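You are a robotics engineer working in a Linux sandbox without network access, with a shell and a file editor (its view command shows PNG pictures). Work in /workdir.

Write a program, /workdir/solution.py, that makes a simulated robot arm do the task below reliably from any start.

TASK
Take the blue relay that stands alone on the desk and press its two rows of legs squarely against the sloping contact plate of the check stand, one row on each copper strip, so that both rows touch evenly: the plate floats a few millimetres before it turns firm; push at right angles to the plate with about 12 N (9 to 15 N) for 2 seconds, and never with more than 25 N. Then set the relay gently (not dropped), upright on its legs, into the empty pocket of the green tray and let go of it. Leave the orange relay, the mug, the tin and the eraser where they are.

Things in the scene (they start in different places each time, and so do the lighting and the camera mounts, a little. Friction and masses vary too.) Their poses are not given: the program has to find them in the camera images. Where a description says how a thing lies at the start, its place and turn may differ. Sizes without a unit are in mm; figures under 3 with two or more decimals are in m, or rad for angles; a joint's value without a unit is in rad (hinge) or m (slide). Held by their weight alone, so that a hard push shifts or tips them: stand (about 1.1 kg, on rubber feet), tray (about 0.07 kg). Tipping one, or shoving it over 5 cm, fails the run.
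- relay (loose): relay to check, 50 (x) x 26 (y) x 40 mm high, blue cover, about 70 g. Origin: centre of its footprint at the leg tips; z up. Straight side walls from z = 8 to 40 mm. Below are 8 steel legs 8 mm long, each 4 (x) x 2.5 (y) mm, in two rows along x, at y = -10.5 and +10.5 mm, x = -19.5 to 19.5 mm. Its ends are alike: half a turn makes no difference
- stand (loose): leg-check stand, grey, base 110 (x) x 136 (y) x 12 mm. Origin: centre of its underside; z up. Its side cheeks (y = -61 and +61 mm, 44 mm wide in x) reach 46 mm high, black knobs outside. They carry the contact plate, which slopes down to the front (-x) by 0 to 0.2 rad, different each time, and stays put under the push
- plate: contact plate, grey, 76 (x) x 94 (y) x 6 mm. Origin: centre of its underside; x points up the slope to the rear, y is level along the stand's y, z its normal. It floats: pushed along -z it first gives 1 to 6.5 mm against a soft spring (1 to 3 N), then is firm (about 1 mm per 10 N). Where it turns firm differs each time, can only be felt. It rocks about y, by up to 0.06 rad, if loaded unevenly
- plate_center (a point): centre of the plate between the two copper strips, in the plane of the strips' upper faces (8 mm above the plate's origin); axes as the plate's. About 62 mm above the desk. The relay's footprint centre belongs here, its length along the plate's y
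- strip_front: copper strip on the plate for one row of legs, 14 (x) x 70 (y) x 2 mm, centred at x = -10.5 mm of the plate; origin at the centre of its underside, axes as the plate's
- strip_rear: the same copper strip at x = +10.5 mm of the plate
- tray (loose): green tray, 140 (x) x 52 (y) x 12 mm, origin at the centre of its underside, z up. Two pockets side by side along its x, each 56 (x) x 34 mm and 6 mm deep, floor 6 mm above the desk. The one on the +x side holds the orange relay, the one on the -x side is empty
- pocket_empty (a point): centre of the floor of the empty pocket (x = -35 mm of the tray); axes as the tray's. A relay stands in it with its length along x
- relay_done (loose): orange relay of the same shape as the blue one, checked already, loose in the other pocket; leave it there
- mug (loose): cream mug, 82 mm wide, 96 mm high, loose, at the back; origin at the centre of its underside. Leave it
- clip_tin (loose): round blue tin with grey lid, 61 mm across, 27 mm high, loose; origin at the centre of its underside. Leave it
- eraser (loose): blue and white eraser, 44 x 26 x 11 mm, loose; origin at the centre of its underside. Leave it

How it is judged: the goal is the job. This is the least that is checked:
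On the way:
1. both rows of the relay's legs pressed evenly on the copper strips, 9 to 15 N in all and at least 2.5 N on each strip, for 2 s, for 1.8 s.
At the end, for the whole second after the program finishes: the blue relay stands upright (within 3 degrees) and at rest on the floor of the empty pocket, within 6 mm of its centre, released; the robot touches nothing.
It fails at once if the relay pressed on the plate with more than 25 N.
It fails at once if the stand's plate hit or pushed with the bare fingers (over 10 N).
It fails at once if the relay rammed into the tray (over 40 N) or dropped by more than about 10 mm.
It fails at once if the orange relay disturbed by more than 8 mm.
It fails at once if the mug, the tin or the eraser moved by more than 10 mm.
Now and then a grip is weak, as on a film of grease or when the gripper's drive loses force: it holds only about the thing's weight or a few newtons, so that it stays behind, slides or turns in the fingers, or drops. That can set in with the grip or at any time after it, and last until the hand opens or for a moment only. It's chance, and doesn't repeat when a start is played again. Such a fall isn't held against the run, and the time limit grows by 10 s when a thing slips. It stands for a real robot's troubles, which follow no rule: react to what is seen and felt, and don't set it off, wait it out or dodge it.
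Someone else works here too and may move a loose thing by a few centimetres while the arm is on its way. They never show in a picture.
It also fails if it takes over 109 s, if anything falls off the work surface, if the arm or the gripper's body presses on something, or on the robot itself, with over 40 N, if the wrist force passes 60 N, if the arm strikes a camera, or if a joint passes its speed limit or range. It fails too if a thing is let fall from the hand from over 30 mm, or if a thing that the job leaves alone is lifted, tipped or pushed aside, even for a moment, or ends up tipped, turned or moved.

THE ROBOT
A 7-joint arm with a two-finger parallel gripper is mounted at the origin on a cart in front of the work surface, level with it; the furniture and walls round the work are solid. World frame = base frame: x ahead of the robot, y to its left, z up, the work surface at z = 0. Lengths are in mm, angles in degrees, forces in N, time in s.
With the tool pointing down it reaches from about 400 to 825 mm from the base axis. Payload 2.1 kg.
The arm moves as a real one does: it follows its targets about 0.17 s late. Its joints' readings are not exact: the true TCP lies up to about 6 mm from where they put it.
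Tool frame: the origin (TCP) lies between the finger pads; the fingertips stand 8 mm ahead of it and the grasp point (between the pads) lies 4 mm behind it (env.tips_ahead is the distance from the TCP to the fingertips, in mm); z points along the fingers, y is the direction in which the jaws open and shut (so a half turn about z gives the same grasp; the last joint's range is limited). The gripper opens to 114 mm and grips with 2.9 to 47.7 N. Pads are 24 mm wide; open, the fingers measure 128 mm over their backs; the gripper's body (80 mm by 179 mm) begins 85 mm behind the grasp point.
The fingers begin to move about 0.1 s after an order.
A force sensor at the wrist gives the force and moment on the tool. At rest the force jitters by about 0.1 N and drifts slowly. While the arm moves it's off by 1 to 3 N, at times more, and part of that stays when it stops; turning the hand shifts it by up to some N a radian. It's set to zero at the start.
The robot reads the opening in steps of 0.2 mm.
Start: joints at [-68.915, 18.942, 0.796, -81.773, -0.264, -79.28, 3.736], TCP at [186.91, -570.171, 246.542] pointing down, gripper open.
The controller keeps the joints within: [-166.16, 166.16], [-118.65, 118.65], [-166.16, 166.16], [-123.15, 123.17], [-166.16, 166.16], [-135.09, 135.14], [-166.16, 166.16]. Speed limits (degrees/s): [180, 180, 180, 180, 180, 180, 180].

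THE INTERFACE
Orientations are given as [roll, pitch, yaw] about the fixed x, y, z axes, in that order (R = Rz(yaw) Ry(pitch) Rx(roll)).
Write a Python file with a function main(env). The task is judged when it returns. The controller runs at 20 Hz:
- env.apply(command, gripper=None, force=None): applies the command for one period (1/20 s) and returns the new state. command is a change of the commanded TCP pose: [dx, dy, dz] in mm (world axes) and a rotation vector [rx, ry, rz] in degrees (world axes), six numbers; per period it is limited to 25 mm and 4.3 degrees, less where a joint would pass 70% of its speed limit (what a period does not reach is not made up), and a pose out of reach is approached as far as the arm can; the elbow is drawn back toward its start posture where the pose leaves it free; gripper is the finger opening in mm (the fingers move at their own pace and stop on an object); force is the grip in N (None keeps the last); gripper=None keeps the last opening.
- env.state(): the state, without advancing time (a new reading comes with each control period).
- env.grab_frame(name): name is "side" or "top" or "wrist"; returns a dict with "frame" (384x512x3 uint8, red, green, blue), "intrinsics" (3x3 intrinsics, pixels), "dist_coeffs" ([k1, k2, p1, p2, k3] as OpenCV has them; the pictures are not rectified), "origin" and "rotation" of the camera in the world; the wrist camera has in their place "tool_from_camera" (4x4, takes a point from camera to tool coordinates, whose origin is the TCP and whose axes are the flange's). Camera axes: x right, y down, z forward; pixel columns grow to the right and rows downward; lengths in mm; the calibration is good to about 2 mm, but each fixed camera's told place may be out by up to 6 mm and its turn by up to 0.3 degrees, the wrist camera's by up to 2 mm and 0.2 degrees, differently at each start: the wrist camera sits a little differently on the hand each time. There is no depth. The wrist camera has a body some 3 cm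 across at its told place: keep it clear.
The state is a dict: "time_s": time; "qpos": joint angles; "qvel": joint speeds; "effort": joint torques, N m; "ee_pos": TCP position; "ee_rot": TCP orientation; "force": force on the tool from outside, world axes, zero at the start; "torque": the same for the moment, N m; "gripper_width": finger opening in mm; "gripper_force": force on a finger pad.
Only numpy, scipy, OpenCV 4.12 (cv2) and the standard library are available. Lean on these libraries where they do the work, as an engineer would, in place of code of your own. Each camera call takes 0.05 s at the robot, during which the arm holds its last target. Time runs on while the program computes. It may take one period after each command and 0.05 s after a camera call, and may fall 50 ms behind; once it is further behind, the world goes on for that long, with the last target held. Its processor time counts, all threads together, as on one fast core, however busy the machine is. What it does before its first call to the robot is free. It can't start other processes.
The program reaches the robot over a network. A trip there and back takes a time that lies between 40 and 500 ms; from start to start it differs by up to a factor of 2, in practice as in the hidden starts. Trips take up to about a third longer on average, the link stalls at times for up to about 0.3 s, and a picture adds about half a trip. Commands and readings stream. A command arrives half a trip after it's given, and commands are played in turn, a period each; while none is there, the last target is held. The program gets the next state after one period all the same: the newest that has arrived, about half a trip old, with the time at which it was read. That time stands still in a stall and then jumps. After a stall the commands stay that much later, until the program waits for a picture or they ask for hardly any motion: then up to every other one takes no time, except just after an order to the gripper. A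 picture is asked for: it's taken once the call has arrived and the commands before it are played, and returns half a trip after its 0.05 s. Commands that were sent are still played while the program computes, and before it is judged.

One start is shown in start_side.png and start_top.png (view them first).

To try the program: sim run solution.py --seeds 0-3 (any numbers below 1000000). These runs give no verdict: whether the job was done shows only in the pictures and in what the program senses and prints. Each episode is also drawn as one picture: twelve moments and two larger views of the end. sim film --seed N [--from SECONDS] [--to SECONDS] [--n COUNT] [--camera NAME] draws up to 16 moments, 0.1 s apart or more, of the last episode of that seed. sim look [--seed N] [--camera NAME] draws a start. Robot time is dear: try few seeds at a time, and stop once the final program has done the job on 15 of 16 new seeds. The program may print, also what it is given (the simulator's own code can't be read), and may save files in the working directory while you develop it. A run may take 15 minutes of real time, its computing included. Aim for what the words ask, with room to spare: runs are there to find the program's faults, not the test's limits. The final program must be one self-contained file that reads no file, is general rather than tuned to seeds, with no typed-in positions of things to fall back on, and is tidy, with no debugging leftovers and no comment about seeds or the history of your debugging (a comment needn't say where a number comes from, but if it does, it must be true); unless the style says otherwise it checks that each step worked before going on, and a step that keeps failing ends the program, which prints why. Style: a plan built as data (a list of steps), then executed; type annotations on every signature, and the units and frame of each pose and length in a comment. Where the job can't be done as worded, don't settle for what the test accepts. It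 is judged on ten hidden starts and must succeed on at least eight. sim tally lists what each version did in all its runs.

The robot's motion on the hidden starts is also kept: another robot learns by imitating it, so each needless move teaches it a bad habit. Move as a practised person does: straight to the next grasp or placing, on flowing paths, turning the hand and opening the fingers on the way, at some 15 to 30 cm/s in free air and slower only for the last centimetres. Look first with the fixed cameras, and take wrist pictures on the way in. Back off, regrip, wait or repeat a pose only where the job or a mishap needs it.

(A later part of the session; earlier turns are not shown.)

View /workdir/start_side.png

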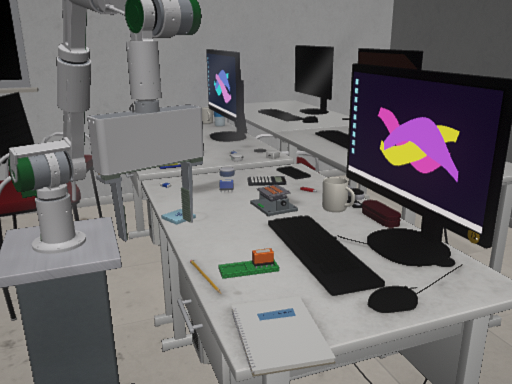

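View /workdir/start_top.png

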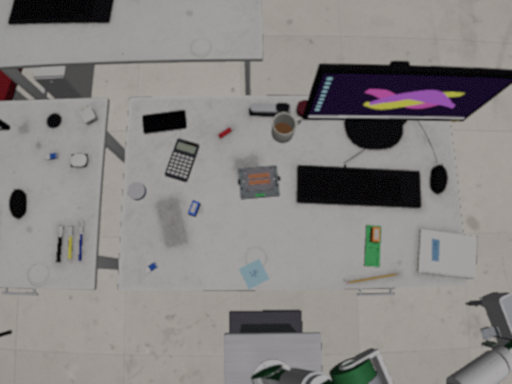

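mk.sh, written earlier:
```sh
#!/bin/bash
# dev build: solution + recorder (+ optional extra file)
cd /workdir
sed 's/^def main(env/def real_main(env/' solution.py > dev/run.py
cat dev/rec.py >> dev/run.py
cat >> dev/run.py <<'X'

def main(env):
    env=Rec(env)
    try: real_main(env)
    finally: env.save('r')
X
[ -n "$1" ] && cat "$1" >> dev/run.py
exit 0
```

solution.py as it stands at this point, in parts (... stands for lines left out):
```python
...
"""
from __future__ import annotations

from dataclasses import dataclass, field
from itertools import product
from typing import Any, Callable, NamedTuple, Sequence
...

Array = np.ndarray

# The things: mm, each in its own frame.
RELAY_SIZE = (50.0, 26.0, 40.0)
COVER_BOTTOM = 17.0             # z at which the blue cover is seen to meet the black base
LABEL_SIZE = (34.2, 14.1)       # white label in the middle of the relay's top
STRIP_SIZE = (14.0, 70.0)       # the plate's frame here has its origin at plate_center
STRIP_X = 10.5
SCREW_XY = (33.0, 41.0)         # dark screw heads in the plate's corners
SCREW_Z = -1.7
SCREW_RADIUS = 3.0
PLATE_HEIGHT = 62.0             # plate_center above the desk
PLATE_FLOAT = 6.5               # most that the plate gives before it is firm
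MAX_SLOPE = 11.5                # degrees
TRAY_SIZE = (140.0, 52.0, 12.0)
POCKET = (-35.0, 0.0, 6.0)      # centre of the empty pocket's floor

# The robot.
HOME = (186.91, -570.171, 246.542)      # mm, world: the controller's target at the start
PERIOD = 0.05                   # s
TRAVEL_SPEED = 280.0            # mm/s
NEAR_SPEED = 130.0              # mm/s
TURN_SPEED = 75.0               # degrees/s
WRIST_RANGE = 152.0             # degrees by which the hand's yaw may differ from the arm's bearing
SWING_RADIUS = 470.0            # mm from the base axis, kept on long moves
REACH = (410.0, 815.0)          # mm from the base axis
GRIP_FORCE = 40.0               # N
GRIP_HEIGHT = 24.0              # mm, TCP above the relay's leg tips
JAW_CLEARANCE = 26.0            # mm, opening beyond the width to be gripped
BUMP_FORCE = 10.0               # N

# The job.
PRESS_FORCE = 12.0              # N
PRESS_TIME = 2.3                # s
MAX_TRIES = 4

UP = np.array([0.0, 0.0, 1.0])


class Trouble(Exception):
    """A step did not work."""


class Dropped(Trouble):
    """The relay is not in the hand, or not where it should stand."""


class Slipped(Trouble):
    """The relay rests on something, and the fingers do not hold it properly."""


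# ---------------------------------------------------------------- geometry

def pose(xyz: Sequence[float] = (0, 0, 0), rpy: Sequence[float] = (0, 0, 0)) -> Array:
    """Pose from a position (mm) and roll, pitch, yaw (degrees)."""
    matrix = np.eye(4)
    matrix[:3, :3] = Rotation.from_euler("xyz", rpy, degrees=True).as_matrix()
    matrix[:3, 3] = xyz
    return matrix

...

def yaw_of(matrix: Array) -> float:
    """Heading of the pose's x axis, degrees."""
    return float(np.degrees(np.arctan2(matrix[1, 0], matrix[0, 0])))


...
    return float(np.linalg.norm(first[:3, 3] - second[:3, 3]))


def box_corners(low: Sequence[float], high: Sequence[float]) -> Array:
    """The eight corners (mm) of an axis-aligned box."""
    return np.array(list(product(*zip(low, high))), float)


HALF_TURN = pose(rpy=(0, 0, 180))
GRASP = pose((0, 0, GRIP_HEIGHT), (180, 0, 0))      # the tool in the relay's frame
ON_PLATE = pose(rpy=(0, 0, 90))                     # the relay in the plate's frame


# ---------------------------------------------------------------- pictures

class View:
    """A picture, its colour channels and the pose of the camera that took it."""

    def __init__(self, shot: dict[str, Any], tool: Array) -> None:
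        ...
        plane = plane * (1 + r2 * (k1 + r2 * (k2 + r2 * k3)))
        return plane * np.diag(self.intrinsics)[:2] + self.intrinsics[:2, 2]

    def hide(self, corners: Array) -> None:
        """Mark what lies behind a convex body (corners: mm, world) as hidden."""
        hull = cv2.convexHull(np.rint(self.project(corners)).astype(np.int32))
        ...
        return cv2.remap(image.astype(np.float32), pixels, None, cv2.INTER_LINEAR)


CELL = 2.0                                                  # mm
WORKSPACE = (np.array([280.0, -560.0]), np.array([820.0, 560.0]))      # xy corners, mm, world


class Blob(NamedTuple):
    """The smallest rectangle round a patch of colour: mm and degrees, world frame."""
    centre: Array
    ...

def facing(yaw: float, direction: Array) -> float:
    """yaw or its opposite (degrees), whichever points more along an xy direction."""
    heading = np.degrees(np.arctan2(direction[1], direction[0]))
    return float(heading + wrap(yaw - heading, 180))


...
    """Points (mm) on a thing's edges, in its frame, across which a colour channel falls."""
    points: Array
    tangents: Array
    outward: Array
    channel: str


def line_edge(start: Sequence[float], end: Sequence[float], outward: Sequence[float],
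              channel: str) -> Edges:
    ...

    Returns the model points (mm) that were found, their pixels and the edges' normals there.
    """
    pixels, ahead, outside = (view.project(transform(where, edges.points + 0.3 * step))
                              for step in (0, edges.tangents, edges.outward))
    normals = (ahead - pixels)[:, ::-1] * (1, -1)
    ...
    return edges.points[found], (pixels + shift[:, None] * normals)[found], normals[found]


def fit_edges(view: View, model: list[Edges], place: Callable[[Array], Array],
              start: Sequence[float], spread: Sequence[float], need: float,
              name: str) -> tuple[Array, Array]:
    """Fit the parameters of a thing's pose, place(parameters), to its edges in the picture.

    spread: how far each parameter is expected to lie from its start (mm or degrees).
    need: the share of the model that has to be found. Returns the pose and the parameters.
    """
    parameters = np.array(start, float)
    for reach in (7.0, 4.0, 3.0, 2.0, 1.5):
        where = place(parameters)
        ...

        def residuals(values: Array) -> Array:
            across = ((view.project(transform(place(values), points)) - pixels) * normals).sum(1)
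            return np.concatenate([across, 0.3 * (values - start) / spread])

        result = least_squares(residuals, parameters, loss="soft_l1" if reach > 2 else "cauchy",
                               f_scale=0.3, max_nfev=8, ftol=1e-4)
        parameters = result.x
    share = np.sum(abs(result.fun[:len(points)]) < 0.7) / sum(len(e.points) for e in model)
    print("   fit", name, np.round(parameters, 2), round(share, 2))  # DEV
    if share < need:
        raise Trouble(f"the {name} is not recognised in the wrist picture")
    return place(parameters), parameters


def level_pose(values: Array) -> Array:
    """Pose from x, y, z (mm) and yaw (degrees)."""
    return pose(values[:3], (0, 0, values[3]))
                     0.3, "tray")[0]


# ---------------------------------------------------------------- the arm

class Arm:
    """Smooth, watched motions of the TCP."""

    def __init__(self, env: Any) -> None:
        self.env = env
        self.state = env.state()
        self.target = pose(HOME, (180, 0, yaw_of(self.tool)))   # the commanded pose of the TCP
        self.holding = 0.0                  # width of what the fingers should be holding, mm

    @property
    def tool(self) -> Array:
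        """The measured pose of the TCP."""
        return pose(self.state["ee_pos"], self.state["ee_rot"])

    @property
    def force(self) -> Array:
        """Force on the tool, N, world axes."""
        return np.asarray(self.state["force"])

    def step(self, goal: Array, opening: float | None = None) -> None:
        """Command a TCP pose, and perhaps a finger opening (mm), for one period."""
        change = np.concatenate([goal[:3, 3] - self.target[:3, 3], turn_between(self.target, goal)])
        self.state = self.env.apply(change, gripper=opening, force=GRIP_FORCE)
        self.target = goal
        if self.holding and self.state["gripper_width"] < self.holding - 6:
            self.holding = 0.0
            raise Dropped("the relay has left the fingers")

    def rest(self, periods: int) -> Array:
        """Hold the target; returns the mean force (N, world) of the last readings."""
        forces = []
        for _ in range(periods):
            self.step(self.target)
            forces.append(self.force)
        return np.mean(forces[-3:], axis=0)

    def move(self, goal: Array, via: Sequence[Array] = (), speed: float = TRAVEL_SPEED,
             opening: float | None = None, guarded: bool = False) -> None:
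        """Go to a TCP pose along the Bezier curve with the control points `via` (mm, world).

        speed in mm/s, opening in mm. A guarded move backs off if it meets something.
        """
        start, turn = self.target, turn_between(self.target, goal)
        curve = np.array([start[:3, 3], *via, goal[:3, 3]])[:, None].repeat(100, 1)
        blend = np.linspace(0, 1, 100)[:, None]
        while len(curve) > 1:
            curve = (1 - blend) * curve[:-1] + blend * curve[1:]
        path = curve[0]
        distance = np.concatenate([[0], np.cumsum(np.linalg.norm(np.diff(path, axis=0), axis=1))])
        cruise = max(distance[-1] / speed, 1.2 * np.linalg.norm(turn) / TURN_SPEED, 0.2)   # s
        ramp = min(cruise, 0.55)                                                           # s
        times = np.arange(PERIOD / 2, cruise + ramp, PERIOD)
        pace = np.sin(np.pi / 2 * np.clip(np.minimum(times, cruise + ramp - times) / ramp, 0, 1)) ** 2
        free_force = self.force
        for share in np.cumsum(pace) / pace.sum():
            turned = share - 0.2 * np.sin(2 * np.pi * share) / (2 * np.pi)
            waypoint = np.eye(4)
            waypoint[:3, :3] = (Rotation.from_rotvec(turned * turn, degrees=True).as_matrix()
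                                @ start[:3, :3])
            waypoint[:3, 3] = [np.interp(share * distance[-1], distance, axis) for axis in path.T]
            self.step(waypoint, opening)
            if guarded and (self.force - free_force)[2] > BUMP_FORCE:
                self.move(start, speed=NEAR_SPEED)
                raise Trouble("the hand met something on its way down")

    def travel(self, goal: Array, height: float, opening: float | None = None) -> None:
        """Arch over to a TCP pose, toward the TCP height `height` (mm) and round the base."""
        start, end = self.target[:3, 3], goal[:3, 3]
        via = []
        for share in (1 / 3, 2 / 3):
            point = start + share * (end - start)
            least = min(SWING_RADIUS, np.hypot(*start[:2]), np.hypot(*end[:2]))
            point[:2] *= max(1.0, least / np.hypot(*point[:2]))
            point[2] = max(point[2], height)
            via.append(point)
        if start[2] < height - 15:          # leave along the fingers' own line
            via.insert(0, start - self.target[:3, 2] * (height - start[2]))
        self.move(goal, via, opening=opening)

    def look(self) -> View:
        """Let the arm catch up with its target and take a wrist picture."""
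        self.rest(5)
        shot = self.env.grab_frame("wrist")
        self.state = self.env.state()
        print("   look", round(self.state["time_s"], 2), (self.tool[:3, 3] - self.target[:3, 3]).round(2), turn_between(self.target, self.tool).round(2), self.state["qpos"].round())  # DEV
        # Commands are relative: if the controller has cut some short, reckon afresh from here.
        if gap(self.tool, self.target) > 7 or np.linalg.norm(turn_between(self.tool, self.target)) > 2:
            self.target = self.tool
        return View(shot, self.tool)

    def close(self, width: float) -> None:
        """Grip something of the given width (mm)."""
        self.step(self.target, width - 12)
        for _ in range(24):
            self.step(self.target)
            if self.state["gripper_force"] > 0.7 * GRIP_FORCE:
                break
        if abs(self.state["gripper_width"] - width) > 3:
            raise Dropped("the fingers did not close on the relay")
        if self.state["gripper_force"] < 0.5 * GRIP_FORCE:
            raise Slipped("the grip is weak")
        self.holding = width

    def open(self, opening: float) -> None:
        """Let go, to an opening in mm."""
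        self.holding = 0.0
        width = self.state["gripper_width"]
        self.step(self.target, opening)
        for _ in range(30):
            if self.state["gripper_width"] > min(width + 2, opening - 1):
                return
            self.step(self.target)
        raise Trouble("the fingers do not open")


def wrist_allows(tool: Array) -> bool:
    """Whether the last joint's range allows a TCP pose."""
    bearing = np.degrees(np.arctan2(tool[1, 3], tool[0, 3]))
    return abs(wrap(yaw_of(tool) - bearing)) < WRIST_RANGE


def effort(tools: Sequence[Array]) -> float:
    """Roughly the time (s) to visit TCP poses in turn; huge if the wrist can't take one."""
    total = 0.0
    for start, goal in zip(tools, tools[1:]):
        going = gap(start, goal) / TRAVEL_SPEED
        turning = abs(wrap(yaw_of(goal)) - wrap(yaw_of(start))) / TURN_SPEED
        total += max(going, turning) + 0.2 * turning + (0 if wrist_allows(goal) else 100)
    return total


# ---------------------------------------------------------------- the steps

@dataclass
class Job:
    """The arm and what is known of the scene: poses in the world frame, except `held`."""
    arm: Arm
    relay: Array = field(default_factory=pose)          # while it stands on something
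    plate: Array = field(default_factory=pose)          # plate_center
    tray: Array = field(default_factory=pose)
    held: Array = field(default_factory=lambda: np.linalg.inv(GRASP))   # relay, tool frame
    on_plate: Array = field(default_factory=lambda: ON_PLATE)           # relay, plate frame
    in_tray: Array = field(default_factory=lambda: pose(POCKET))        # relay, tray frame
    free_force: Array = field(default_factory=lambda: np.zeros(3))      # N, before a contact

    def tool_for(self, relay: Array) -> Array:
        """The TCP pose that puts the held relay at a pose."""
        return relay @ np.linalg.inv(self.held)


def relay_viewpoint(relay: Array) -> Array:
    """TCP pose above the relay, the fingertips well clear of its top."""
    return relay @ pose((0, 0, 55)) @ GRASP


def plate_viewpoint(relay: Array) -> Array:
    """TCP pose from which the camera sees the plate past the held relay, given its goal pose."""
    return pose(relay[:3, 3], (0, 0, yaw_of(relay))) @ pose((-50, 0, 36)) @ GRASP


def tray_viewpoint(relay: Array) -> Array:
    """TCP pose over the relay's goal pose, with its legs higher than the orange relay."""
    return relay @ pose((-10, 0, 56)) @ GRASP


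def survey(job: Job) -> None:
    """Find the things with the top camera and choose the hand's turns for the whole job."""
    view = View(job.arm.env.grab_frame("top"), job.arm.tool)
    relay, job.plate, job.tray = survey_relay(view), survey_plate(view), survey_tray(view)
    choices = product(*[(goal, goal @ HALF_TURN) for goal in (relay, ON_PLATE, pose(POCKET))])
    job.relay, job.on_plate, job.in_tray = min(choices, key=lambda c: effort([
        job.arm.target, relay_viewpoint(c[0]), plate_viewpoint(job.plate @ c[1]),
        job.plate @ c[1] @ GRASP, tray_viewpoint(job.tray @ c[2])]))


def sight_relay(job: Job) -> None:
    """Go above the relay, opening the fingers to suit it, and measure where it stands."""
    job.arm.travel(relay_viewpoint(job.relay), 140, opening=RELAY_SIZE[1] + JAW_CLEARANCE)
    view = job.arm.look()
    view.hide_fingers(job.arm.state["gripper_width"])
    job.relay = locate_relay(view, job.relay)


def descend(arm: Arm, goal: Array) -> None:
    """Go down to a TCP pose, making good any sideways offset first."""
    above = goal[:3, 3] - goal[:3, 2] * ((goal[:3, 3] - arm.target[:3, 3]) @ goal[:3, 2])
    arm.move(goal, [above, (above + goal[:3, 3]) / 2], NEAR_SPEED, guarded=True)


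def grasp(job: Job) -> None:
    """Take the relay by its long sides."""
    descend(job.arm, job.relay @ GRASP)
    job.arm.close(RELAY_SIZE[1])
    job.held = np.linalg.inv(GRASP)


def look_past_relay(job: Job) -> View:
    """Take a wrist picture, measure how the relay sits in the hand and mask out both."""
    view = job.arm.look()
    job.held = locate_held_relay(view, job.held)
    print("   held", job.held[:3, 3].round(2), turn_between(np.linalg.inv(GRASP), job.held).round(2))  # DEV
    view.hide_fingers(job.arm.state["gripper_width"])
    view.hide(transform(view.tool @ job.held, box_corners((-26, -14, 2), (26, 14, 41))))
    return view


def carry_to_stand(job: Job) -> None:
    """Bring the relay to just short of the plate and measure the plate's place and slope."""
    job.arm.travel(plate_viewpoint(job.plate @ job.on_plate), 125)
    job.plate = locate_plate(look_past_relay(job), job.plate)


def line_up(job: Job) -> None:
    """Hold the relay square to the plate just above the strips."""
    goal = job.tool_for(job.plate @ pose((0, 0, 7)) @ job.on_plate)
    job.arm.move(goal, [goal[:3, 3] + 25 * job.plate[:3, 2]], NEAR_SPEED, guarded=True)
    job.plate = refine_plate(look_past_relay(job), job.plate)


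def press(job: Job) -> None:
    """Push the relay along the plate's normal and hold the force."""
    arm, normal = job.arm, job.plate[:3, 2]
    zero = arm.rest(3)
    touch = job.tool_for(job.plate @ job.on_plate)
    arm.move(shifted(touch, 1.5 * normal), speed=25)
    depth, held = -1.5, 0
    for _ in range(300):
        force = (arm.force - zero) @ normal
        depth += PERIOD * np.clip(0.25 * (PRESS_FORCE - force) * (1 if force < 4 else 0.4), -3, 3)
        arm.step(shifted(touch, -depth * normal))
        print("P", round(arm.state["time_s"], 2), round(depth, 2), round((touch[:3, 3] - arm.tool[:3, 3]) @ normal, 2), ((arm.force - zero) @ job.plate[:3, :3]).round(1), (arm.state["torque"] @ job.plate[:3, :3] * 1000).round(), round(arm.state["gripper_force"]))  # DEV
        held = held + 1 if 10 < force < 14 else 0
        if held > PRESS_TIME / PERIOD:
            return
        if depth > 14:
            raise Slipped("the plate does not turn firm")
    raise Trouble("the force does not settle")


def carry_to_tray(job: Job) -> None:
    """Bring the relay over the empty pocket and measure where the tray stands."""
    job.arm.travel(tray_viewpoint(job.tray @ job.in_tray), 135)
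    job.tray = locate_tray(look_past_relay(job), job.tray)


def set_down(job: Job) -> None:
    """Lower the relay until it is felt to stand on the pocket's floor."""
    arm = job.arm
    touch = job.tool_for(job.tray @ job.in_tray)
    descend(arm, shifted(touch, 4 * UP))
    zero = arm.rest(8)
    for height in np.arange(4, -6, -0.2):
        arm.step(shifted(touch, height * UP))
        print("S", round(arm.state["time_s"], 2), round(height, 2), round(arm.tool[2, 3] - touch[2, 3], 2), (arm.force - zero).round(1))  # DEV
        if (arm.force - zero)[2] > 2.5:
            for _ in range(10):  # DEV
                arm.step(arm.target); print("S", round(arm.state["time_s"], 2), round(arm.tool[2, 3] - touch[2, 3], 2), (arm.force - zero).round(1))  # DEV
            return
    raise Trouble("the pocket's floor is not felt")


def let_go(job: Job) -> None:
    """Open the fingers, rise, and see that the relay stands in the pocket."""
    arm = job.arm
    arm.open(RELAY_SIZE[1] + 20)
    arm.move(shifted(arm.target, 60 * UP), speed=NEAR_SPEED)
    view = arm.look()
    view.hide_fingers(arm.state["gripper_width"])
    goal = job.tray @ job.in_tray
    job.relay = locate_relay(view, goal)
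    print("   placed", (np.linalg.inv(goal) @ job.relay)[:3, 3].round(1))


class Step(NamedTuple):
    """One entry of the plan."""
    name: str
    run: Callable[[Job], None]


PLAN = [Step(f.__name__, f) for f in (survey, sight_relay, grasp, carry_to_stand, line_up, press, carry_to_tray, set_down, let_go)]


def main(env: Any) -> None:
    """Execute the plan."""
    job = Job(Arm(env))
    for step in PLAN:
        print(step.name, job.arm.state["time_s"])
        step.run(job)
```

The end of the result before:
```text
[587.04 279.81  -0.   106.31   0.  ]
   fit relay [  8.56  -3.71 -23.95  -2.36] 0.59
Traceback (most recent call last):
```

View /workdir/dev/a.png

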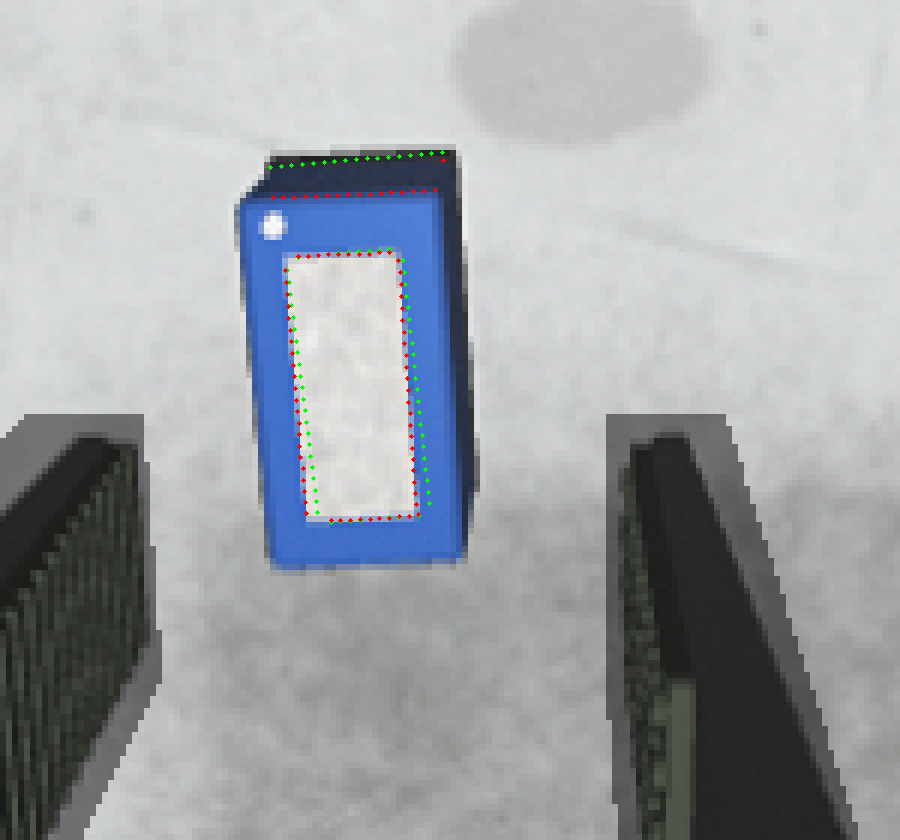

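```bash
cd /workdir; python - <<'E'
s=open('solution.py').read()
def rep(a,b,n=1):
    global s
    assert s.count(a)>=1,a
    s=s.replace(a,b)
def between(a,b,new):
    global s
    i=s.index(a);j=s.index(b,i) if b else len(s);s=s[:i]+new+s[j:]

rep("from dataclasses import","from collections import Counter\nfrom dataclasses import")
between("# The things: mm","# ---------------------------------------------------------------- geometry",'''# The things: mm, each in its own frame.
RELAY_SIZE = (50.0, 26.0, 40.0)
BODY_BOTTOM = 8.0               # z at which the legs end and the black base begins
COVER_BOTTOM = 17.0             # z at which the blue cover is seen to meet the black base
BODY_CENTRE = np.array([0.0, 0.0, 26.0])
LABEL_SIZE = (34.2, 14.1)       # white label in the middle of the relay's top
PLATE_SIZE = (76.0, 94.0)       # the plate's frame here has its origin at plate_center
STRIP_SIZE = (14.0, 70.0)
STRIP_X = 10.5
SCREW_XY = (33.0, 41.0)         # dark screw heads in the plate's corners
SCREW_Z = -1.7
SCREW_RADIUS = 3.0
PLATE_HEIGHT = 62.0             # plate_center above the desk
PLATE_FLOAT = 6.5               # most that the plate gives before it is firm
MAX_SLOPE = 11.5                # degrees
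TRAY_SIZE = (140.0, 52.0, 12.0)
POCKET = (-35.0, 0.0, 6.0)      # centre of the empty pocket's floor

# The robot.
HOME = (186.91, -570.171, 246.542)      # mm, world: the controller's target at the start
PERIOD = 0.05                   # s
TRAVEL_SPEED = 280.0            # mm/s
NEAR_SPEED = 140.0              # mm/s
TURN_SPEED = 75.0               # degrees/s
WRIST_RANGE = 148.0             # degrees by which the hand's yaw may differ from the arm's bearing
HAND_LENGTH = 330.0             # mm from the TCP back to the wrist
SWING_RADIUS = 470.0            # mm from the base axis, kept on long moves
REACH = (430.0, 800.0)          # mm from the base axis
ARM_STIFFNESS = 6.0             # N per mm between the target and the TCP
GRIP_FORCE = 40.0               # N
GRIP_HEIGHT = 24.0              # mm, TCP above the relay's leg tips
JAW_CLEARANCE = 26.0            # mm, opening beyond the width to be gripped
BUMP_FORCE = 8.0                # N

# The job.
PRESS_FORCE = 12.0              # N
PRESS_BAND = 2.0                # N either way
PRESS_TIME = 2.2                # s
MAX_TRIES = 4

UP = np.array([0.0, 0.0, 1.0])


class Trouble(Exception):
    """A step did not work."""


class WeakGrip(Trouble):
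    """The relay stands on something, and the fingers do not hold it firmly."""


class Askew(Trouble):
    """The relay has turned or slid in the fingers too far to work with."""


''')
rep('''def box_corners(''','''def radius_of(point: Array) -> float:
    """Distance of a world point from the base axis, mm."""
    return float(np.hypot(point[0], point[1]))


def bearing_of(vector: Array) -> float:
    """Heading of a vector in the xy plane, degrees."""
    return float(np.degrees(np.arctan2(vector[1], vector[0])))


def box_corners(''')
rep("return float(np.degrees(np.arctan2(matrix[1, 0], matrix[0, 0])))","return bearing_of(matrix[:3, 0])")
rep('''    heading = np.degrees(np.arctan2(direction[1], direction[0]))
    return float(heading + wrap(yaw - heading, 180))''','''    heading = bearing_of(direction)
    return float(heading + wrap(yaw - heading, 180))''')
rep('''HALF_TURN = pose(rpy=(0, 0, 180))
''','''HALF_TURN = pose(rpy=(0, 0, 180))
DOWNWARD = pose(rpy=(180, 0, 0))
''')
between("\n\nCELL = 2.0 ","class Blob","\n\n")
rep('''class View:
''','''CELL = 2.0                      # mm, grid of the overhead maps
WORKSPACE = (np.array([280.0, -560.0]), np.array([820.0, 560.0]))      # xy corners, mm, world


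class View:
''')
rep('''    def hide(self''','''    def point_at(self, pixel: Array, z: float) -> Array:
        """The world point (mm) at the height z that is seen at a pixel."""
        plane = cv2.undistortPoints(np.float64([[pixel]]), self.intrinsics, self.distortion)
        ray = self.camera[:3, :3] @ (*plane.ravel(), 1)
        return self.camera[:3, 3] + ray * (z - self.camera[2, 3]) / ray[2]

    def hide(self''')
rep('''    outward: Array
    channel: str
''','''    outward: Array
    channel: str
    reach: float = np.inf       # pixels; limits the search where a similar edge lies close by
''')
rep("    pixels, ahead, outside = (","    reach = min(reach, edges.reach)\n    pixels, ahead, outside = (")
rep("    share = np.sum","    share = np.sum")
between("def fit_edges","    parameters = np.array(start",'''def fit_edges(view: View, model: list[Edges], place: Callable[[Array], Array],
              spread: Sequence[float], need: float, name: str) -> Array:
    """The pose, place(parameters), at which a thing's edges fit the picture best.

    spread: how far each parameter (mm or degrees) is expected to lie from zero.
    need: the share of the model that has to be found.
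    """
''')
rep("parameters = np.array(start, float)","parameters = np.zeros(len(spread))")
rep("0.3 * (values - start) / spread","0.3 * values / spread")
rep("    return place(parameters), parameters","    return place(parameters)")
between("def level_pose","# ---------------------------------------------------------------- the arm",'''LABEL_MODEL = rectangle_edges(0, RELAY_SIZE[2], LABEL_SIZE, "light")
PLATE_MODEL = (
    [edge for side in (-1, 1) for edge in rectangle_edges(side * STRIP_X, 0, STRIP_SIZE, "orange")]
    + [circle_edge((a * SCREW_XY[0], b * SCREW_XY[1], SCREW_Z), SCREW_RADIUS, "dark")
       for a, b in product((-1, 1), repeat=2)])


def match_relay(view: View, guess: Array, turn: float) -> Array:
    """Rough pose of the relay, by the blue rim of its top, up to `turn` degrees from the guess."""
    return match_pattern(view, guess, RELAY_SIZE[2], "blue", [(0, 0, *RELAY_SIZE[:2])],
                         [(0, 0, *LABEL_SIZE)], turn)


def locate_relay(view: View, guess: Array) -> Array:
    """Pose of the relay that stands near the guess and leans as the guess does."""
    rough = match_relay(view, guess, 45.0)
    return fit_edges(view, LABEL_MODEL, lambda v: rough @ pose(v[:3], (0, 0, v[3])),
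                     (5, 5, 3, 8), 0.7, "relay")


def locate_held_relay(view: View, guess: Array) -> Array:
    """Pose of the relay between the fingers; both it and the guess are in the tool frame."""
    top = pose(RELAY_SIZE[2] * UP)
    label = match_relay(view, view.tool @ guess, 0.0) @ top

    def place(values: Array) -> Array:
        """values: the label's shift (mm) and its turn about the jaws' axis (degrees)."""
        return label @ pose(values[:3], (0, values[3], 0)) @ np.linalg.inv(top)

    # The cover's lower edge, on the end that faces the camera, shows how the relay leans.
    x, y = RELAY_SIZE[0] / 2, RELAY_SIZE[1] / 2
    rim = line_edge((x, -y, COVER_BOTTOM), (x, y, COVER_BOTTOM), (0, 0, -1), "blue")
    model = [*LABEL_MODEL, rim._replace(reach=3.0)]
    return np.linalg.inv(view.tool) @ fit_edges(view, model, place, (5, 3, 8, 8), 0.7, "held relay")


def match_plate(view: View, guess: Array) -> Array:
    """Rough pose of plate_center, by the copper strips."""
    strips = [(side * STRIP_X, 0, *STRIP_SIZE) for side in (-1, 1)]
    return match_pattern(view, guess, 0.0, "orange", strips, [])


def locate_plate(view: View, rough: Array) -> Array:
    """Pose of plate_center, with the plate's slope, from a picture that shows all of it."""
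    slope = np.degrees(np.arcsin(rough[2, 0]))
    return fit_edges(view, PLATE_MODEL,
                     lambda v: pose(rough[:3, 3] + v[:3], (0, -slope - v[4], yaw_of(rough) + v[3])),
                     (5, 5, 4, 8, 6), 0.78, "plate")


def refine_plate(view: View, plate: Array) -> Array:
    """The plate's pose, shifted to suit the parts that show round the relay held above it."""
    return fit_edges(view, PLATE_MODEL, lambda v: plate @ pose((*v, 0)), (4, 4), 0.2, "plate")


def match_tray(view: View, guess: Array) -> Array:
    """Rough pose of the tray, by its green top round the orange relay."""
    return match_pattern(view, guess, TRAY_SIZE[2], "green", [(0, 0, *TRAY_SIZE[:2])],
                         [(-POCKET[0], 0, *RELAY_SIZE[:2])])


def locate_tray(view: View, rough: Array) -> Array:
    """Pose of the tray, on a desk as high as the rough pose has it."""
    length, width, height = TRAY_SIZE
    eye = transform(np.linalg.inv(rough), view.camera[:3, 3])           # mm, tray frame
    model = silhouette_edges((-length / 2, -width / 2, 0), (length / 2, width / 2, height),
                             eye, "green")
    return fit_edges(view, model, lambda v: rough @ pose((*v[:2], 0), (0, 0, v[2])),
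                     (5, 5, 8), 0.25, "tray")


def relay_corners(bottom: float = 0.0, top: float = RELAY_SIZE[2]) -> Array:
    """Corners of the part of the relay between two heights: mm, relay frame."""
    x, y = RELAY_SIZE[0] / 2, RELAY_SIZE[1] / 2
    return box_corners((-x, -y, bottom), (x, y, top))


def resting(turn: Array, support: Array) -> Array:
    """Pose of the relay that rests, centred, on a support's origin, turned by `turn` against it."""
    turned = pose() if turn is None else shifted(turn, -transform(turn, BODY_CENTRE))
    return support @ shifted(turned, -transform(turned, relay_corners())[:, 2].min() * UP)


def sketch_relay(view: View, relay: Array, corner: Array, size: int) -> Array:
    """Where the relay at a pose would show blue and black, in a square of pixels from `corner`."""
    eye_z = transform(np.linalg.inv(relay), view.camera[:3, 3])[2]      # mm, relay frame
    parts = [(relay_corners(BODY_BOTTOM, COVER_BOTTOM), (0, 1)), (relay_corners(COVER_BOTTOM), (1, 0))]
    if eye_z < COVER_BOTTOM:
        parts.reverse()
    if eye_z > RELAY_SIZE[2]:
        parts.append((np.concatenate([edge.points for edge in LABEL_MODEL]), (0, 0)))
    sketch = np.zeros((size, size, 2), np.float32)
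    for points, colours in parts:
        pixels = np.rint(view.project(transform(relay, points)) - corner).astype(np.int32)
        cv2.fillConvexPoly(sketch, cv2.convexHull(pixels), colours)
    return sketch


def recognise_fallen(view: View, support: Array) -> Array | None:
    """Pose of the relay, whichever way up, if it rests near the origin of the support's pose."""
    size, slack = 110, 20                   # pixels
    blue = view.mask("blue")
    black = (view.value < 0.3) & (blue == 0)
    evidence = (2 * np.dstack([blue, black]).astype(np.float32) - 1) * view.clear[..., None]

    def score(where: Array, rpy: Sequence[float]) -> tuple[float, float, Array, Sequence[float]]:
        """Agreement in pixels and as a share, the support moved to suit, and the turn tried."""
        relay = resting(pose(rpy=rpy), where)
        centre = transform(relay, BODY_CENTRE)
        pixel = view.project(centre)
        corner = np.rint(pixel).astype(int) - size // 2
        window = cv2.warpAffine(evidence, np.float32([[1, 0, slack - corner[0]], [0, 1, slack - corner[1]]]),
                                (size + 2 * slack,) * 2)
        sketch = sketch_relay(view, relay, corner, size)
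        _, agreed, _, place = cv2.minMaxLoc(cv2.matchTemplate(window, sketch, cv2.TM_CCORR))
        moved = view.point_at(pixel + place - slack, centre[2]) - centre
        return agreed, agreed / sketch.sum(), shifted(where, moved), rpy

    turns = [(roll, pitch, yaw) for roll, pitch, span in ((0, 0, 180), (180, 0, 180), (90, 0, 360), (0, 90, 360))
             for yaw in range(0, span, 15)]
    _, _, support, (roll, pitch, yaw) = max((score(support, rpy) for rpy in turns), key=lambda s: s[0])
    _, share, support, rpy = max((score(support, (roll, pitch, yaw + extra)) for extra in range(-10, 11, 2)),
                                 key=lambda s: s[0])
    print("   fallen", support[:3, 3].round(1), rpy, round(share, 2))  # DEV
    return resting(pose(rpy=rpy), support) if share > 0.55 else None


''')
rep("turned = pose() if turn is None else shifted","turned = shifted")
between("# ---------------------------------------------------------------- the arm",None,'''# ---------------------------------------------------------------- the arm

def hand_angles(tool: Array) -> Array:
    """Roll, pitch and yaw (degrees) from pointing down; the yaw as the wrist has to turn to it."""
    roll, pitch, yaw = Rotation.from_matrix((tool @ DOWNWARD)[:3, :3]).as_euler("xyz", degrees=True)
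    bearing = bearing_of(tool[:3, 3])
    return np.array([roll, pitch, bearing + wrap(yaw - bearing)])


def effort(tools: Sequence[Array]) -> float:
    """Roughly the time (s) to visit TCP poses in turn; huge if the wrist can't take one."""
    total = 0.0
    for start, goal in zip(tools, tools[1:]):
        yaw = hand_angles(goal)[2]
        going = gap(start, goal) / TRAVEL_SPEED
        turning = abs(yaw - hand_angles(start)[2]) / TURN_SPEED
        total += max(going, turning) + 0.2 * turning
        if abs(yaw - bearing_of(goal[:3, 3])) > WRIST_RANGE:
            total += 100
    return total


def in_reach(tool: Array) -> Array:
    """The TCP pose, moved radially into the arm's reach if it is outside."""
    radius = radius_of(tool[:3, 3])
    return shifted(tool, tool[:3, 3] * (1, 1, 0) * (np.clip(radius, *REACH) / radius - 1))


class Arm:
    """Smooth, watched motions of the TCP."""

    def __init__(self, env: Any) -> None:
        self.env = env
        self.state = env.state()
        self.fresh = True                   # False while the link stalls
        self.target = pose(HOME, (180, 0, yaw_of(self.tool)))   # the commanded pose of the TCP
        self.holding = 0.0                  # width of what the fingers hold (mm), 0 for nothing

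    @property
    def tool(self) -> Array:
        """The measured pose of the TCP."""
        return pose(self.state["ee_pos"], self.state["ee_rot"])

    @property
    def force(self) -> Array:
        """Force on the tool: N, world axes."""
        return np.asarray(self.state["force"])

    @property
    def time(self) -> float:
        """When the newest reading was taken, s."""
        return self.state["time_s"]

    def step(self, goal: Array, opening: float | None = None) -> None:
        """Command a TCP pose, and perhaps a finger opening (mm), for one period."""
        change = np.concatenate([goal[:3, 3] - self.target[:3, 3], turn_between(self.target, goal)])
        before = self.time
        self.state = self.env.apply(change, gripper=opening, force=GRIP_FORCE)
        self.target, self.fresh = goal, self.time > before
        if self.holding and self.state["gripper_width"] < self.holding - 6:
            self.holding = 0.0
            raise Trouble("the relay has left the fingers")

    def rest(self, periods: int) -> Array:
        """Hold the target; returns the mean force meanwhile (N, world)."""
        forces = []
        for _ in range(periods):
            self.step(self.target)
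            forces.append(self.force)
        return np.mean(forces, axis=0)

    def move(self, goal: Array, via: Sequence[Array] = (), speed: float = TRAVEL_SPEED,
             opening: float | None = None, guarded: bool = False) -> None:
        """Go to a TCP pose along the Bezier curve with the control points `via` (mm, world).

        speed in mm/s, opening in mm. A guarded move backs off if it meets something.
        """
        start, angles = self.target, hand_angles(self.target)
        turn = hand_angles(goal) - angles
        curve = np.array([start[:3, 3], *via, goal[:3, 3]])[:, None].repeat(100, 1)
        blend = np.linspace(0, 1, 100)[:, None]
        while len(curve) > 1:
            curve = (1 - blend) * curve[:-1] + blend * curve[1:]
        path = curve[0]
        distance = np.concatenate([[0], np.cumsum(np.linalg.norm(np.diff(path, axis=0), axis=1))])
        cruise = max(distance[-1] / speed, 1.3 * np.linalg.norm(turn) / TURN_SPEED, 0.15)  # s
        ramp = min(cruise, 0.55)                                                           # s
        times = np.arange(PERIOD / 2, cruise + ramp, PERIOD)
        pace = np.sin(np.pi / 2 * np.minimum(np.minimum(times, cruise + ramp - times) / ramp, 1)) ** 2
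        free_force = self.force
        for share in np.cumsum(pace) / pace.sum():
            turned = share - 0.3 * np.sin(2 * np.pi * share) / (2 * np.pi)
            position = [np.interp(share * distance[-1], distance, axis) for axis in path.T]
            self.step(pose(position, angles + turned * turn) @ DOWNWARD, opening)
            if guarded and (self.force - free_force)[2] > BUMP_FORCE:
                self.move(start, speed=NEAR_SPEED)
                raise Trouble("the hand met something on its way down")

    def travel(self, goal: Array, height: float, opening: float | None = None) -> None:
        """Arch over to a TCP pose, toward the TCP height `height` (mm) and round the base."""
        start, end = self.target[:3, 3], goal[:3, 3]
        least = min(SWING_RADIUS, radius_of(start), radius_of(end))
        via = [start - self.target[:3, 2] * (height - start[2])] if start[2] < height - 15 else []
        for share in (1 / 3, 2 / 3):
            point = start + share * (end - start)
            point[:2] *= max(1.0, least / radius_of(point))
            point[2] = max(point[2], height)
            via.append(point)
        self.move(goal, via, opening=opening)

    def descend(self, goal: Array, speed: float = NEAR_SPEED) -> None:
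        """Go to a TCP pose along its fingers' line, making good any sideways offset first."""
        end, along = goal[:3, 3], goal[:3, 2]
        above = end - along * ((end - self.target[:3, 3]) @ along)
        self.move(goal, [above, (above + end) / 2], speed, guarded=True)

    def depth(self, tool: Array, normal: Array) -> float:
        """How far (mm) the TCP is beyond a pose, against a surface's normal."""
        return float((tool[:3, 3] - self.tool[:3, 3]) @ normal)

    def feel(self, touch: Array, normal: Array, zero: Array, force: float, lead: float,
             limit: float) -> bool:
        """Advance against a surface's normal until `force` (N above the reading `zero`) is felt.

        touch: TCP pose at which contact is expected. The target is never more than `lead` mm
        ahead of the TCP, which bounds the force however late the readings are. Returns False
        if the force is not felt by `limit` mm beyond `touch`.
        """
        depth = (touch[:3, 3] - self.target[:3, 3]) @ normal
        for _ in range(round(10 / PERIOD)):
            if (self.force - zero) @ normal > force:
                return True
            if self.depth(touch, normal) > limit:
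                break
            depth = np.clip(self.depth(touch, normal) + lead, depth, depth + 3.5 * lead * PERIOD)
            self.step(shifted(touch, -depth * normal))
            print("F", round(self.time, 2), round(depth, 2), round(self.depth(touch, normal), 2), (self.force - zero).round(1))  # DEV
        return False

    def yield_to(self, normal: Array) -> None:
        """Take the target back along a surface's normal to where the TCP is, ending a push."""
        self.step(shifted(self.target, -min(self.depth(self.target, normal), 0.0) * normal))

    def set_down(self, touch: Array, limit: float) -> float:
        """Feel the way down to about the TCP pose `touch`, at most `limit` mm beyond it.

        Returns how far beyond it (mm) the hand came to stand.
        """
        zero = self.rest(3)
        self.feel(touch, UP, zero, 2.0, 1.5, limit)
        depth = self.depth(touch, UP)
        self.yield_to(UP)
        return depth

    def look(self) -> View:
        """Let the arm catch up with its target and take a wrist picture."""
        self.rest(5)
        shot = self.env.grab_frame("wrist")
        self.state = self.env.state()
        print("   look", round(self.time, 2), (self.tool[:3, 3] - self.target[:3, 3]).round(2), turn_between(self.target, self.tool).round(2), self.state["qpos"].round())  # DEV
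        # Commands are relative: if the controller has cut some short, reckon afresh from here.
        if gap(self.tool, self.target) > 8 or np.linalg.norm(turn_between(self.tool, self.target)) > 2:
            self.target = self.tool
        return View(shot, self.tool)

    def close(self, width: float) -> None:
        """Grip something of the given width (mm)."""
        self.step(self.target, width - 12)
        for _ in range(30):
            self.step(self.target)
            if self.state["gripper_force"] > 0.7 * GRIP_FORCE:
                break
        if abs(self.state["gripper_width"] - width) > 3:
            self.open(width + JAW_CLEARANCE)
            raise Trouble("the fingers did not close on the relay")
        self.holding = width

    def open(self, opening: float) -> None:
        """Let go, to an opening in mm."""
        self.holding = 0.0
        width = self.state["gripper_width"]
        self.step(self.target, opening)
        for _ in range(30):
            if self.state["gripper_width"] > min(width + 2, opening - 1):
                return
            self.step(self.target)
        raise Trouble("the fingers do not open")


# ---------------------------------------------------------------- the job

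@dataclass
class Job:
    """The arm and what is known of the scene: poses in the world frame unless said otherwise."""
    arm: Arm
    overview: View | None = None                        # the top camera's picture of the start
    relay: Array = field(default_factory=pose)          # where it last stood
    plate: Array = field(default_factory=pose)          # plate_center
    tray: Array = field(default_factory=pose)
    held: Array = field(default_factory=pose)           # the relay, tool frame
    on_plate: Array = field(default_factory=pose)       # the relay's goal, plate frame
    in_tray: Array = field(default_factory=pose)        # the relay's goal, tray frame
    desk: float = 0.0                                   # mm, the desk's z as the arm reads it
    other_blue: list[Blob] = field(default_factory=list)    # blue things that are not the relay
    checked: bool = False                               # the press has been done

    def tool_for(self, relay: Array) -> Array:
        """The TCP pose that puts the held relay at a pose."""
        return relay @ np.linalg.inv(self.held)

    def look_empty_handed(self) -> View:
        """Take a wrist picture and mask out the hand."""
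        view = self.arm.look()
        view.hide_fingers(self.arm.state["gripper_width"])
        return view

    def look_past_relay(self) -> View:
        """Take a wrist picture, measure how the relay sits in the hand and mask out both."""
        view = self.arm.look()
        try:
            self.held = locate_held_relay(view, self.held)
        except Trouble as trouble:
            raise Askew(trouble) from trouble
        print("   held", self.held[:3, 3].round(2), turn_between(np.linalg.inv(GRASP), self.held).round(2))  # DEV
        if np.linalg.norm(turn_between(np.linalg.inv(GRASP), self.held)) > 25:
            raise Askew("the relay has turned in the fingers")
        view.hide_fingers(self.arm.state["gripper_width"])
        view.hide(transform(view.tool @ self.held, 1.05 * relay_corners(2.0)))
        return view


def relay_viewpoint(relay: Array) -> Array:
    """TCP pose above the relay, the fingertips well clear of its top."""
    return relay @ pose((0, 0, 55)) @ GRASP


def plate_viewpoint(goal: Array) -> Array:
    """TCP pose from which the camera sees the plate past the held relay, given its goal pose."""
    return in_reach(pose(goal[:3, 3], (0, 0, yaw_of(goal))) @ pose((-60, 0, 36)) @ GRASP)


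def tray_viewpoint(goal: Array) -> Array:
    """TCP pose over the relay's goal pose, with its legs higher than the orange relay."""
    return in_reach(goal @ pose((-10, 0, 58)) @ GRASP)


def survey(job: Job) -> None:
    """Find the things with the top camera and choose the hand's turns for the whole job."""
    view = View(job.arm.env.grab_frame("top"), job.arm.tool)
    relay, job.plate, job.tray = survey_relay(view), survey_plate(view), survey_tray(view)
    job.overview = view
    job.other_blue = [blob for blob in find_blobs(view, "blue", 10.0)
                      if np.linalg.norm(blob.centre - relay[:2, 3]) > 35]
    choices = product(*[(goal, goal @ HALF_TURN) for goal in (relay, ON_PLATE, pose(POCKET))])
    job.relay, job.on_plate, job.in_tray = min(choices, key=lambda c: effort([
        job.arm.target, relay_viewpoint(c[0]), plate_viewpoint(job.plate @ c[1]),
        job.plate @ c[1] @ GRASP, tray_viewpoint(job.tray @ c[2])]))


def sight_relay(job: Job) -> None:
    """Go above the relay, setting the fingers to suit it, and measure where it stands."""
    viewpoint = relay_viewpoint(job.relay)
    height = min(140.0, viewpoint[2, 3] + gap(job.arm.target, viewpoint) / 3)
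    job.arm.travel(viewpoint, height, opening=RELAY_SIZE[1] + JAW_CLEARANCE)
    job.relay = locate_relay(job.look_empty_handed(), job.relay)
    if abs(job.relay[2, 3]) < 4.5:          # it stands on the desk itself
        job.desk = job.relay[2, 3]


def grasp(job: Job) -> None:
    """Take the relay by its long sides."""
    job.arm.descend(job.relay @ GRASP)
    job.arm.close(RELAY_SIZE[1])
    job.held = np.linalg.inv(GRASP)
    if job.arm.state["gripper_force"] < 0.5 * GRIP_FORCE:
        raise WeakGrip("the fingers do not reach their force")


def carry_to_stand(job: Job) -> None:
    """Bring the relay to just short of the plate and measure the plate's place and slope."""
    job.arm.travel(plate_viewpoint(job.plate @ job.on_plate), 125)
    view = job.look_past_relay()
    job.plate = match_plate(view, job.plate)        # kept for the next try if the fit fails
    job.plate = locate_plate(view, job.plate)


def line_up(job: Job) -> None:
    """Hold the relay square to the plate just above the strips, and check it from there."""
    goal = job.tool_for(job.plate @ pose(6 * UP) @ job.on_plate)
    clearance = min(25.0, gap(job.arm.target, goal) / 2)
    job.arm.move(goal, [goal[:3, 3] + clearance * job.plate[:3, 2]], NEAR_SPEED, guarded=True)
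    job.plate = refine_plate(job.look_past_relay(), job.plate)


def press(job: Job) -> None:
    """Push the relay along the plate's normal through the float, and hold the force."""
    arm, normal = job.arm, job.plate[:3, 2]
    job.relay = job.plate @ job.on_plate
    touch = job.tool_for(job.relay)
    zero = arm.rest(4)
    arm.descend(shifted(touch, 2 * normal), speed=25)
    if arm.feel(touch, normal, zero, 4.5, 2.4, PLATE_FLOAT + 3) and hold_force(arm, normal, zero):
        job.checked = True
        return
    arm.yield_to(normal)
    raise WeakGrip("the relay slides in the fingers under the push")


def hold_force(arm: Arm, normal: Array, zero: Array) -> bool:
    """Keep PRESS_FORCE along the normal, and none across it, for PRESS_TIME.

    zero: the force reading without contact (N, world). Returns False if the grip gives way.
    """
    firm, since = arm.tool, None
    arm.rest(5)                             # commands under way still add to the force
    deadline = arm.time + 12
    while since is None or arm.time - since < PRESS_TIME:
        force = arm.force - zero
        push = force @ normal
        if arm.depth(firm, normal) > 4:
            return False
        if arm.time > deadline:
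            raise Trouble("the force on the plate does not settle")
        if abs(push - PRESS_FORCE) > PRESS_BAND:
            since = None
        elif since is None:
            since = arm.time
        velocity = 0.3 * (push - PRESS_FORCE) * normal + 0.2 * (force - push * normal)    # mm/s
        arm.step(shifted(arm.target, velocity * PERIOD * arm.fresh))
        print("P", round(arm.time, 2), round(arm.depth(firm, normal), 2), round(push, 1), (force - push * normal).round(1), (arm.state["torque"] * 1000).round(), round(arm.state["gripper_force"]))  # DEV
    return True


def carry_to_tray(job: Job) -> None:
    """Bring the relay over the empty pocket and measure where the tray stands."""
    job.tray[2, 3] = job.desk
    viewpoint = tray_viewpoint(job.tray @ job.in_tray)
    job.arm.travel(viewpoint, min(140.0, viewpoint[2, 3] + gap(job.arm.target, viewpoint) / 3))
    view = job.look_past_relay()
    job.tray = match_tray(view, job.tray)           # kept for the next try if the fit fails
    job.tray = locate_tray(view, job.tray)


def enter_pocket(job: Job) -> None:
    """Lower the legs to just above the pocket's rim, and check the place from there."""
    job.arm.descend(job.tool_for(job.tray @ pose(10 * UP) @ job.in_tray))
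    job.tray = locate_tray(job.look_past_relay(), job.tray)


def seat_relay(job: Job) -> None:
    """Lower the relay until it stands on the pocket's floor."""
    touch = job.tool_for(job.tray @ job.in_tray)
    job.arm.descend(shifted(touch, 2.5 * UP), speed=30)
    depth = job.arm.set_down(touch, 4.0)
    print("   seat", round(depth, 2))  # DEV
    if depth < -4:
        raise Trouble("the relay stands on the pocket's rim")


def let_go(job: Job) -> None:
    """Open the fingers, rise, and see that the relay stands in the pocket."""
    goal = job.tray @ job.in_tray
    job.arm.open(RELAY_SIZE[1] + 20)
    job.arm.move(shifted(job.arm.target, 55 * UP), speed=NEAR_SPEED)
    view = job.look_empty_handed()
    job.relay = locate_relay(view, goal)
    error = (np.linalg.inv(locate_tray(view, job.tray) @ job.in_tray) @ job.relay)[:3, 3]
    print(f"The relay stands {np.hypot(*error[:2]):.1f} mm from the pocket's centre.", error.round(1))
    if np.hypot(*error[:2]) > 4.5 or error[2] > 4:
        raise Trouble("the relay is not seated in the pocket")


# ---------------------------------------------------------------- after a mishap

def regrip(job: Job) -> None:
    """Open the fingers round the standing relay and take it afresh."""
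    job.arm.open(RELAY_SIZE[1] + 14)
    grasp(job)


def free_spot(job: Job) -> Array:
    """Pose of a bare place on the desk near the hand, with room to tilt the hand there."""
    view = job.overview
    bare = (view.value > 0.6) & (view.mask("blue") + view.mask("green") + view.mask("orange") == 0)
    bare = (view.overhead(bare, *WORKSPACE, 0.0) > 0.5).astype(np.uint8)
    clearance = CELL * cv2.distanceTransform(bare, cv2.DIST_L2, 3)
    cells = WORKSPACE[0] + CELL * np.dstack(np.indices(bare.shape)[::-1])
    base, stand, tray, hand = (np.linalg.norm(cells - thing[:2, 3], axis=2)
                               for thing in (pose(), job.plate, job.tray, job.arm.target))
    merit = (2 * np.minimum(clearance, 80) + np.minimum(stand, 240) + np.minimum(tray, 190)
             - 0.1 * hand - 1000 * (abs(base - 540) > 50))
    return pose((*cells.reshape(-1, 2)[merit.argmax()], job.desk))


def lay_down(job: Job) -> None:
    """Put the relay down on the desk, however it hangs in the fingers."""
    arm = job.arm
    spot = pose(free_spot(job)[:3, 3], (0, 0, yaw_of(arm.target))) @ GRASP
    arm.travel(shifted(spot, 28 * UP), 140)
    arm.set_down(spot, 4.0)
    arm.open(RELAY_SIZE[1] + JAW_CLEARANCE)


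def relay_candidates(job: Job, view: View) -> list[Array]:
    """Poses of the surface under each blue patch that may be the relay, nearest the hand first."""
    supports = []
    for blob in find_blobs(view, "blue", 25.0):
        known = any(np.linalg.norm(blob.centre - other.centre) < 35 for other in job.other_blue)
        if known or not (18 < blob.width and blob.length < 95):
            continue
        pixel = view.project(np.array([*blob.centre, 25.0]))
        x, y, _ = transform(np.linalg.inv(job.plate), view.point_at(pixel, PLATE_HEIGHT + 25))
        if abs(x) < PLATE_SIZE[0] / 2 and abs(y) < PLATE_SIZE[1] / 2:
            supports.append(job.plate @ pose((x, y, 0)))
        else:
            supports.append(pose((*blob.centre, job.desk)))
    return sorted(supports, key=lambda support: gap(support, job.arm.target))


def look_for_relay(job: Job, near: Array) -> bool:
    """Look down on a place (mm, world) with the fingers wide; True if the relay is seen there."""
    arm = job.arm
    above = pose((*near[:2], 140), (0, 0, yaw_of(arm.target))) @ pose((-30, 0, 0)) @ DOWNWARD
    arm.travel(in_reach(above), 140, opening=None if arm.target[2, 3] < 70 else 100.0)
    view = job.look_empty_handed()
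    for support in relay_candidates(job, view):
        relay = recognise_fallen(view, support)
        if relay is not None:
            job.relay = relay
            return True
    return False


def find_relay(job: Job) -> None:
    """Find how the relay lies: under the hand, or else wherever the top camera shows it."""
    if look_for_relay(job, job.arm.tool[:3, 3]):
        return
    overview = View(job.arm.env.grab_frame("top"), job.arm.tool)
    if not any(look_for_relay(job, place[:3, 3]) for place in relay_candidates(job, overview)[:2]):
        raise Trouble("the relay is not to be found")


def tilted_grasp(relay: Array, top: Array, rising: Array, tilt: float) -> Array:
    """TCP pose on the relay, leaning by `tilt` degrees from its `top` side to its `rising` side.

    top, rising: unit vectors, relay frame. The jaws shut at right angles to both.
    """
    back = np.cos(np.radians(tilt)) * top + np.sin(np.radians(tilt)) * rising
    jaws = np.cross(top, rising)
    tool = pose(BODY_CENTRE + 7 * back)
    tool[:3, :3] = np.column_stack([np.cross(jaws, -back), jaws, -back])
    return relay @ tool


def quarter_turn(job: Job) -> None:
    """Turn the fallen relay a quarter toward upright, or first bring it to where that is possible."""
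    arm, relay = job.arm, job.relay
    upward = relay[2, :3]                               # relay frame
    top = np.where(abs(upward) > 0.7, np.sign(upward), 0.0)
    rising = np.array([1.0, 0.0, 0.0]) if top[2] else UP
    width = float(abs(np.cross(top, rising)) @ RELAY_SIZE)
    tilted = tilted_grasp(relay, top, rising, 45.0)
    has_room = (470 < radius_of(transform(tilted, -HAND_LENGTH * UP)) < 700
                and gap(relay, job.plate) > 190 and gap(relay, job.tray) > 140)
    pick = tilted if has_room else tilted_grasp(relay, top, rising, 0.0)

    # It is put down with the jaws' axis toward the base, so that the hand can tilt both ways.
    spot = free_spot(job)
    new_top, new_side = (rising, -top) if has_room else (top, rising)
    turn = pose()
    turn[:3, :3] = [np.cross(new_side, new_top), new_side, new_top]
    options = []
    for flip, side in product((pose(), HALF_TURN), (0, 180)):
        goal = resting(turn, spot @ pose(rpy=(0, 0, bearing_of(spot[:3, 3]) + side)))
        options.append([pick @ flip, goal @ np.linalg.inv(relay) @ pick @ flip])
    pick, place = min(options, key=lambda tools: effort([arm.target, *tools]))

    arm.travel(pick @ pose(-55 * UP), 140, opening=width + JAW_CLEARANCE)
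    arm.descend(pick)
    arm.close(width)
    height = 140.0 if gap(pick, place) > 60 or not has_room else 70.0
    arm.move(shifted(place, 5 * UP), [np.array([*tool[:2, 3], height]) for tool in (pick, pick, place, place)])
    arm.rest(5)
    arm.set_down(place, 3.0)
    arm.open(width + JAW_CLEARANCE)
    if not look_for_relay(job, spot[:3, 3]):
        raise Trouble("the relay is not seen where it was put down")


def stand_up(job: Job) -> None:
    """Get the relay onto its legs and choose the handier of its two grasps."""
    for _ in range(4):
        if job.relay[2, 2] < 0.9:
            quarter_turn(job)
    if job.relay[2, 2] < 0.9:
        raise Trouble("the relay does not stay on its legs")
    goal = job.tray @ job.in_tray if job.checked else job.plate @ job.on_plate
    job.relay = min((job.relay, job.relay @ HALF_TURN),
                    key=lambda relay: effort([job.arm.target, relay @ GRASP, goal @ GRASP]))


# ---------------------------------------------------------------- the plan

class Step(NamedTuple):
    """One entry of a plan; `run` raises Trouble if the step did not work."""
    name: str
    run: Callable[[Job], None]


FETCH = [Step("sight the relay", sight_relay),
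         Step("grasp the relay", grasp)]
CHECK = [Step("carry it to the stand", carry_to_stand),
         Step("line it up with the plate", line_up),
         Step("press it on the plate", press)]
STOW = [Step("carry it to the tray", carry_to_tray),
        Step("line it up with the pocket", enter_pocket),
        Step("set it down", seat_relay),
        Step("let go", let_go)]
PLAN = [Step("survey the desk", survey), *FETCH, *CHECK, *STOW]
RETRIEVE = [Step("find the relay", find_relay),
            Step("stand the relay up", stand_up),
            *FETCH]


def replan(job: Job, trouble: Trouble) -> list[Step]:
    """The steps that finish the job after a trouble."""
    if job.overview is None:
        return PLAN
    ahead = STOW if job.checked else CHECK + STOW
    if isinstance(trouble, WeakGrip):
        at_plate = not job.checked and gap(job.relay, job.plate) < 1
        return [Step("grip it afresh", regrip), *(ahead[1:] if at_plate else ahead)]
    if isinstance(trouble, Askew):
        return [Step("lay it down", lay_down), *RETRIEVE, *ahead]
    return ahead if job.arm.holding else RETRIEVE + ahead


def main(env: Any) -> None:
    """Execute the plan, replanning after a trouble, until it is done or a step keeps failing."""
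    job = Job(Arm(env))
    steps, failures = PLAN, Counter()
    while steps:
        step, *steps = steps
        print(">", step.name, round(job.arm.time, 2))  # DEV
        try:
            step.run(job)
        except Trouble as trouble:
            failures[step.name] += 1
            print(f"{job.arm.time:.1f} s, step '{step.name}': {trouble}.")
            if failures[step.name] >= MAX_TRIES:
                print(f"Giving up: that step has failed {MAX_TRIES} times.")
                return
            steps = replan(job, trouble)
    print(f"Done after {job.arm.time:.1f} s.")
''')
open('solution.py','w').write(s)
E
dev/mk.sh; sim run dev/run.py --seeds 4-5 > dev/o.txt; cat dev/o.txt
```

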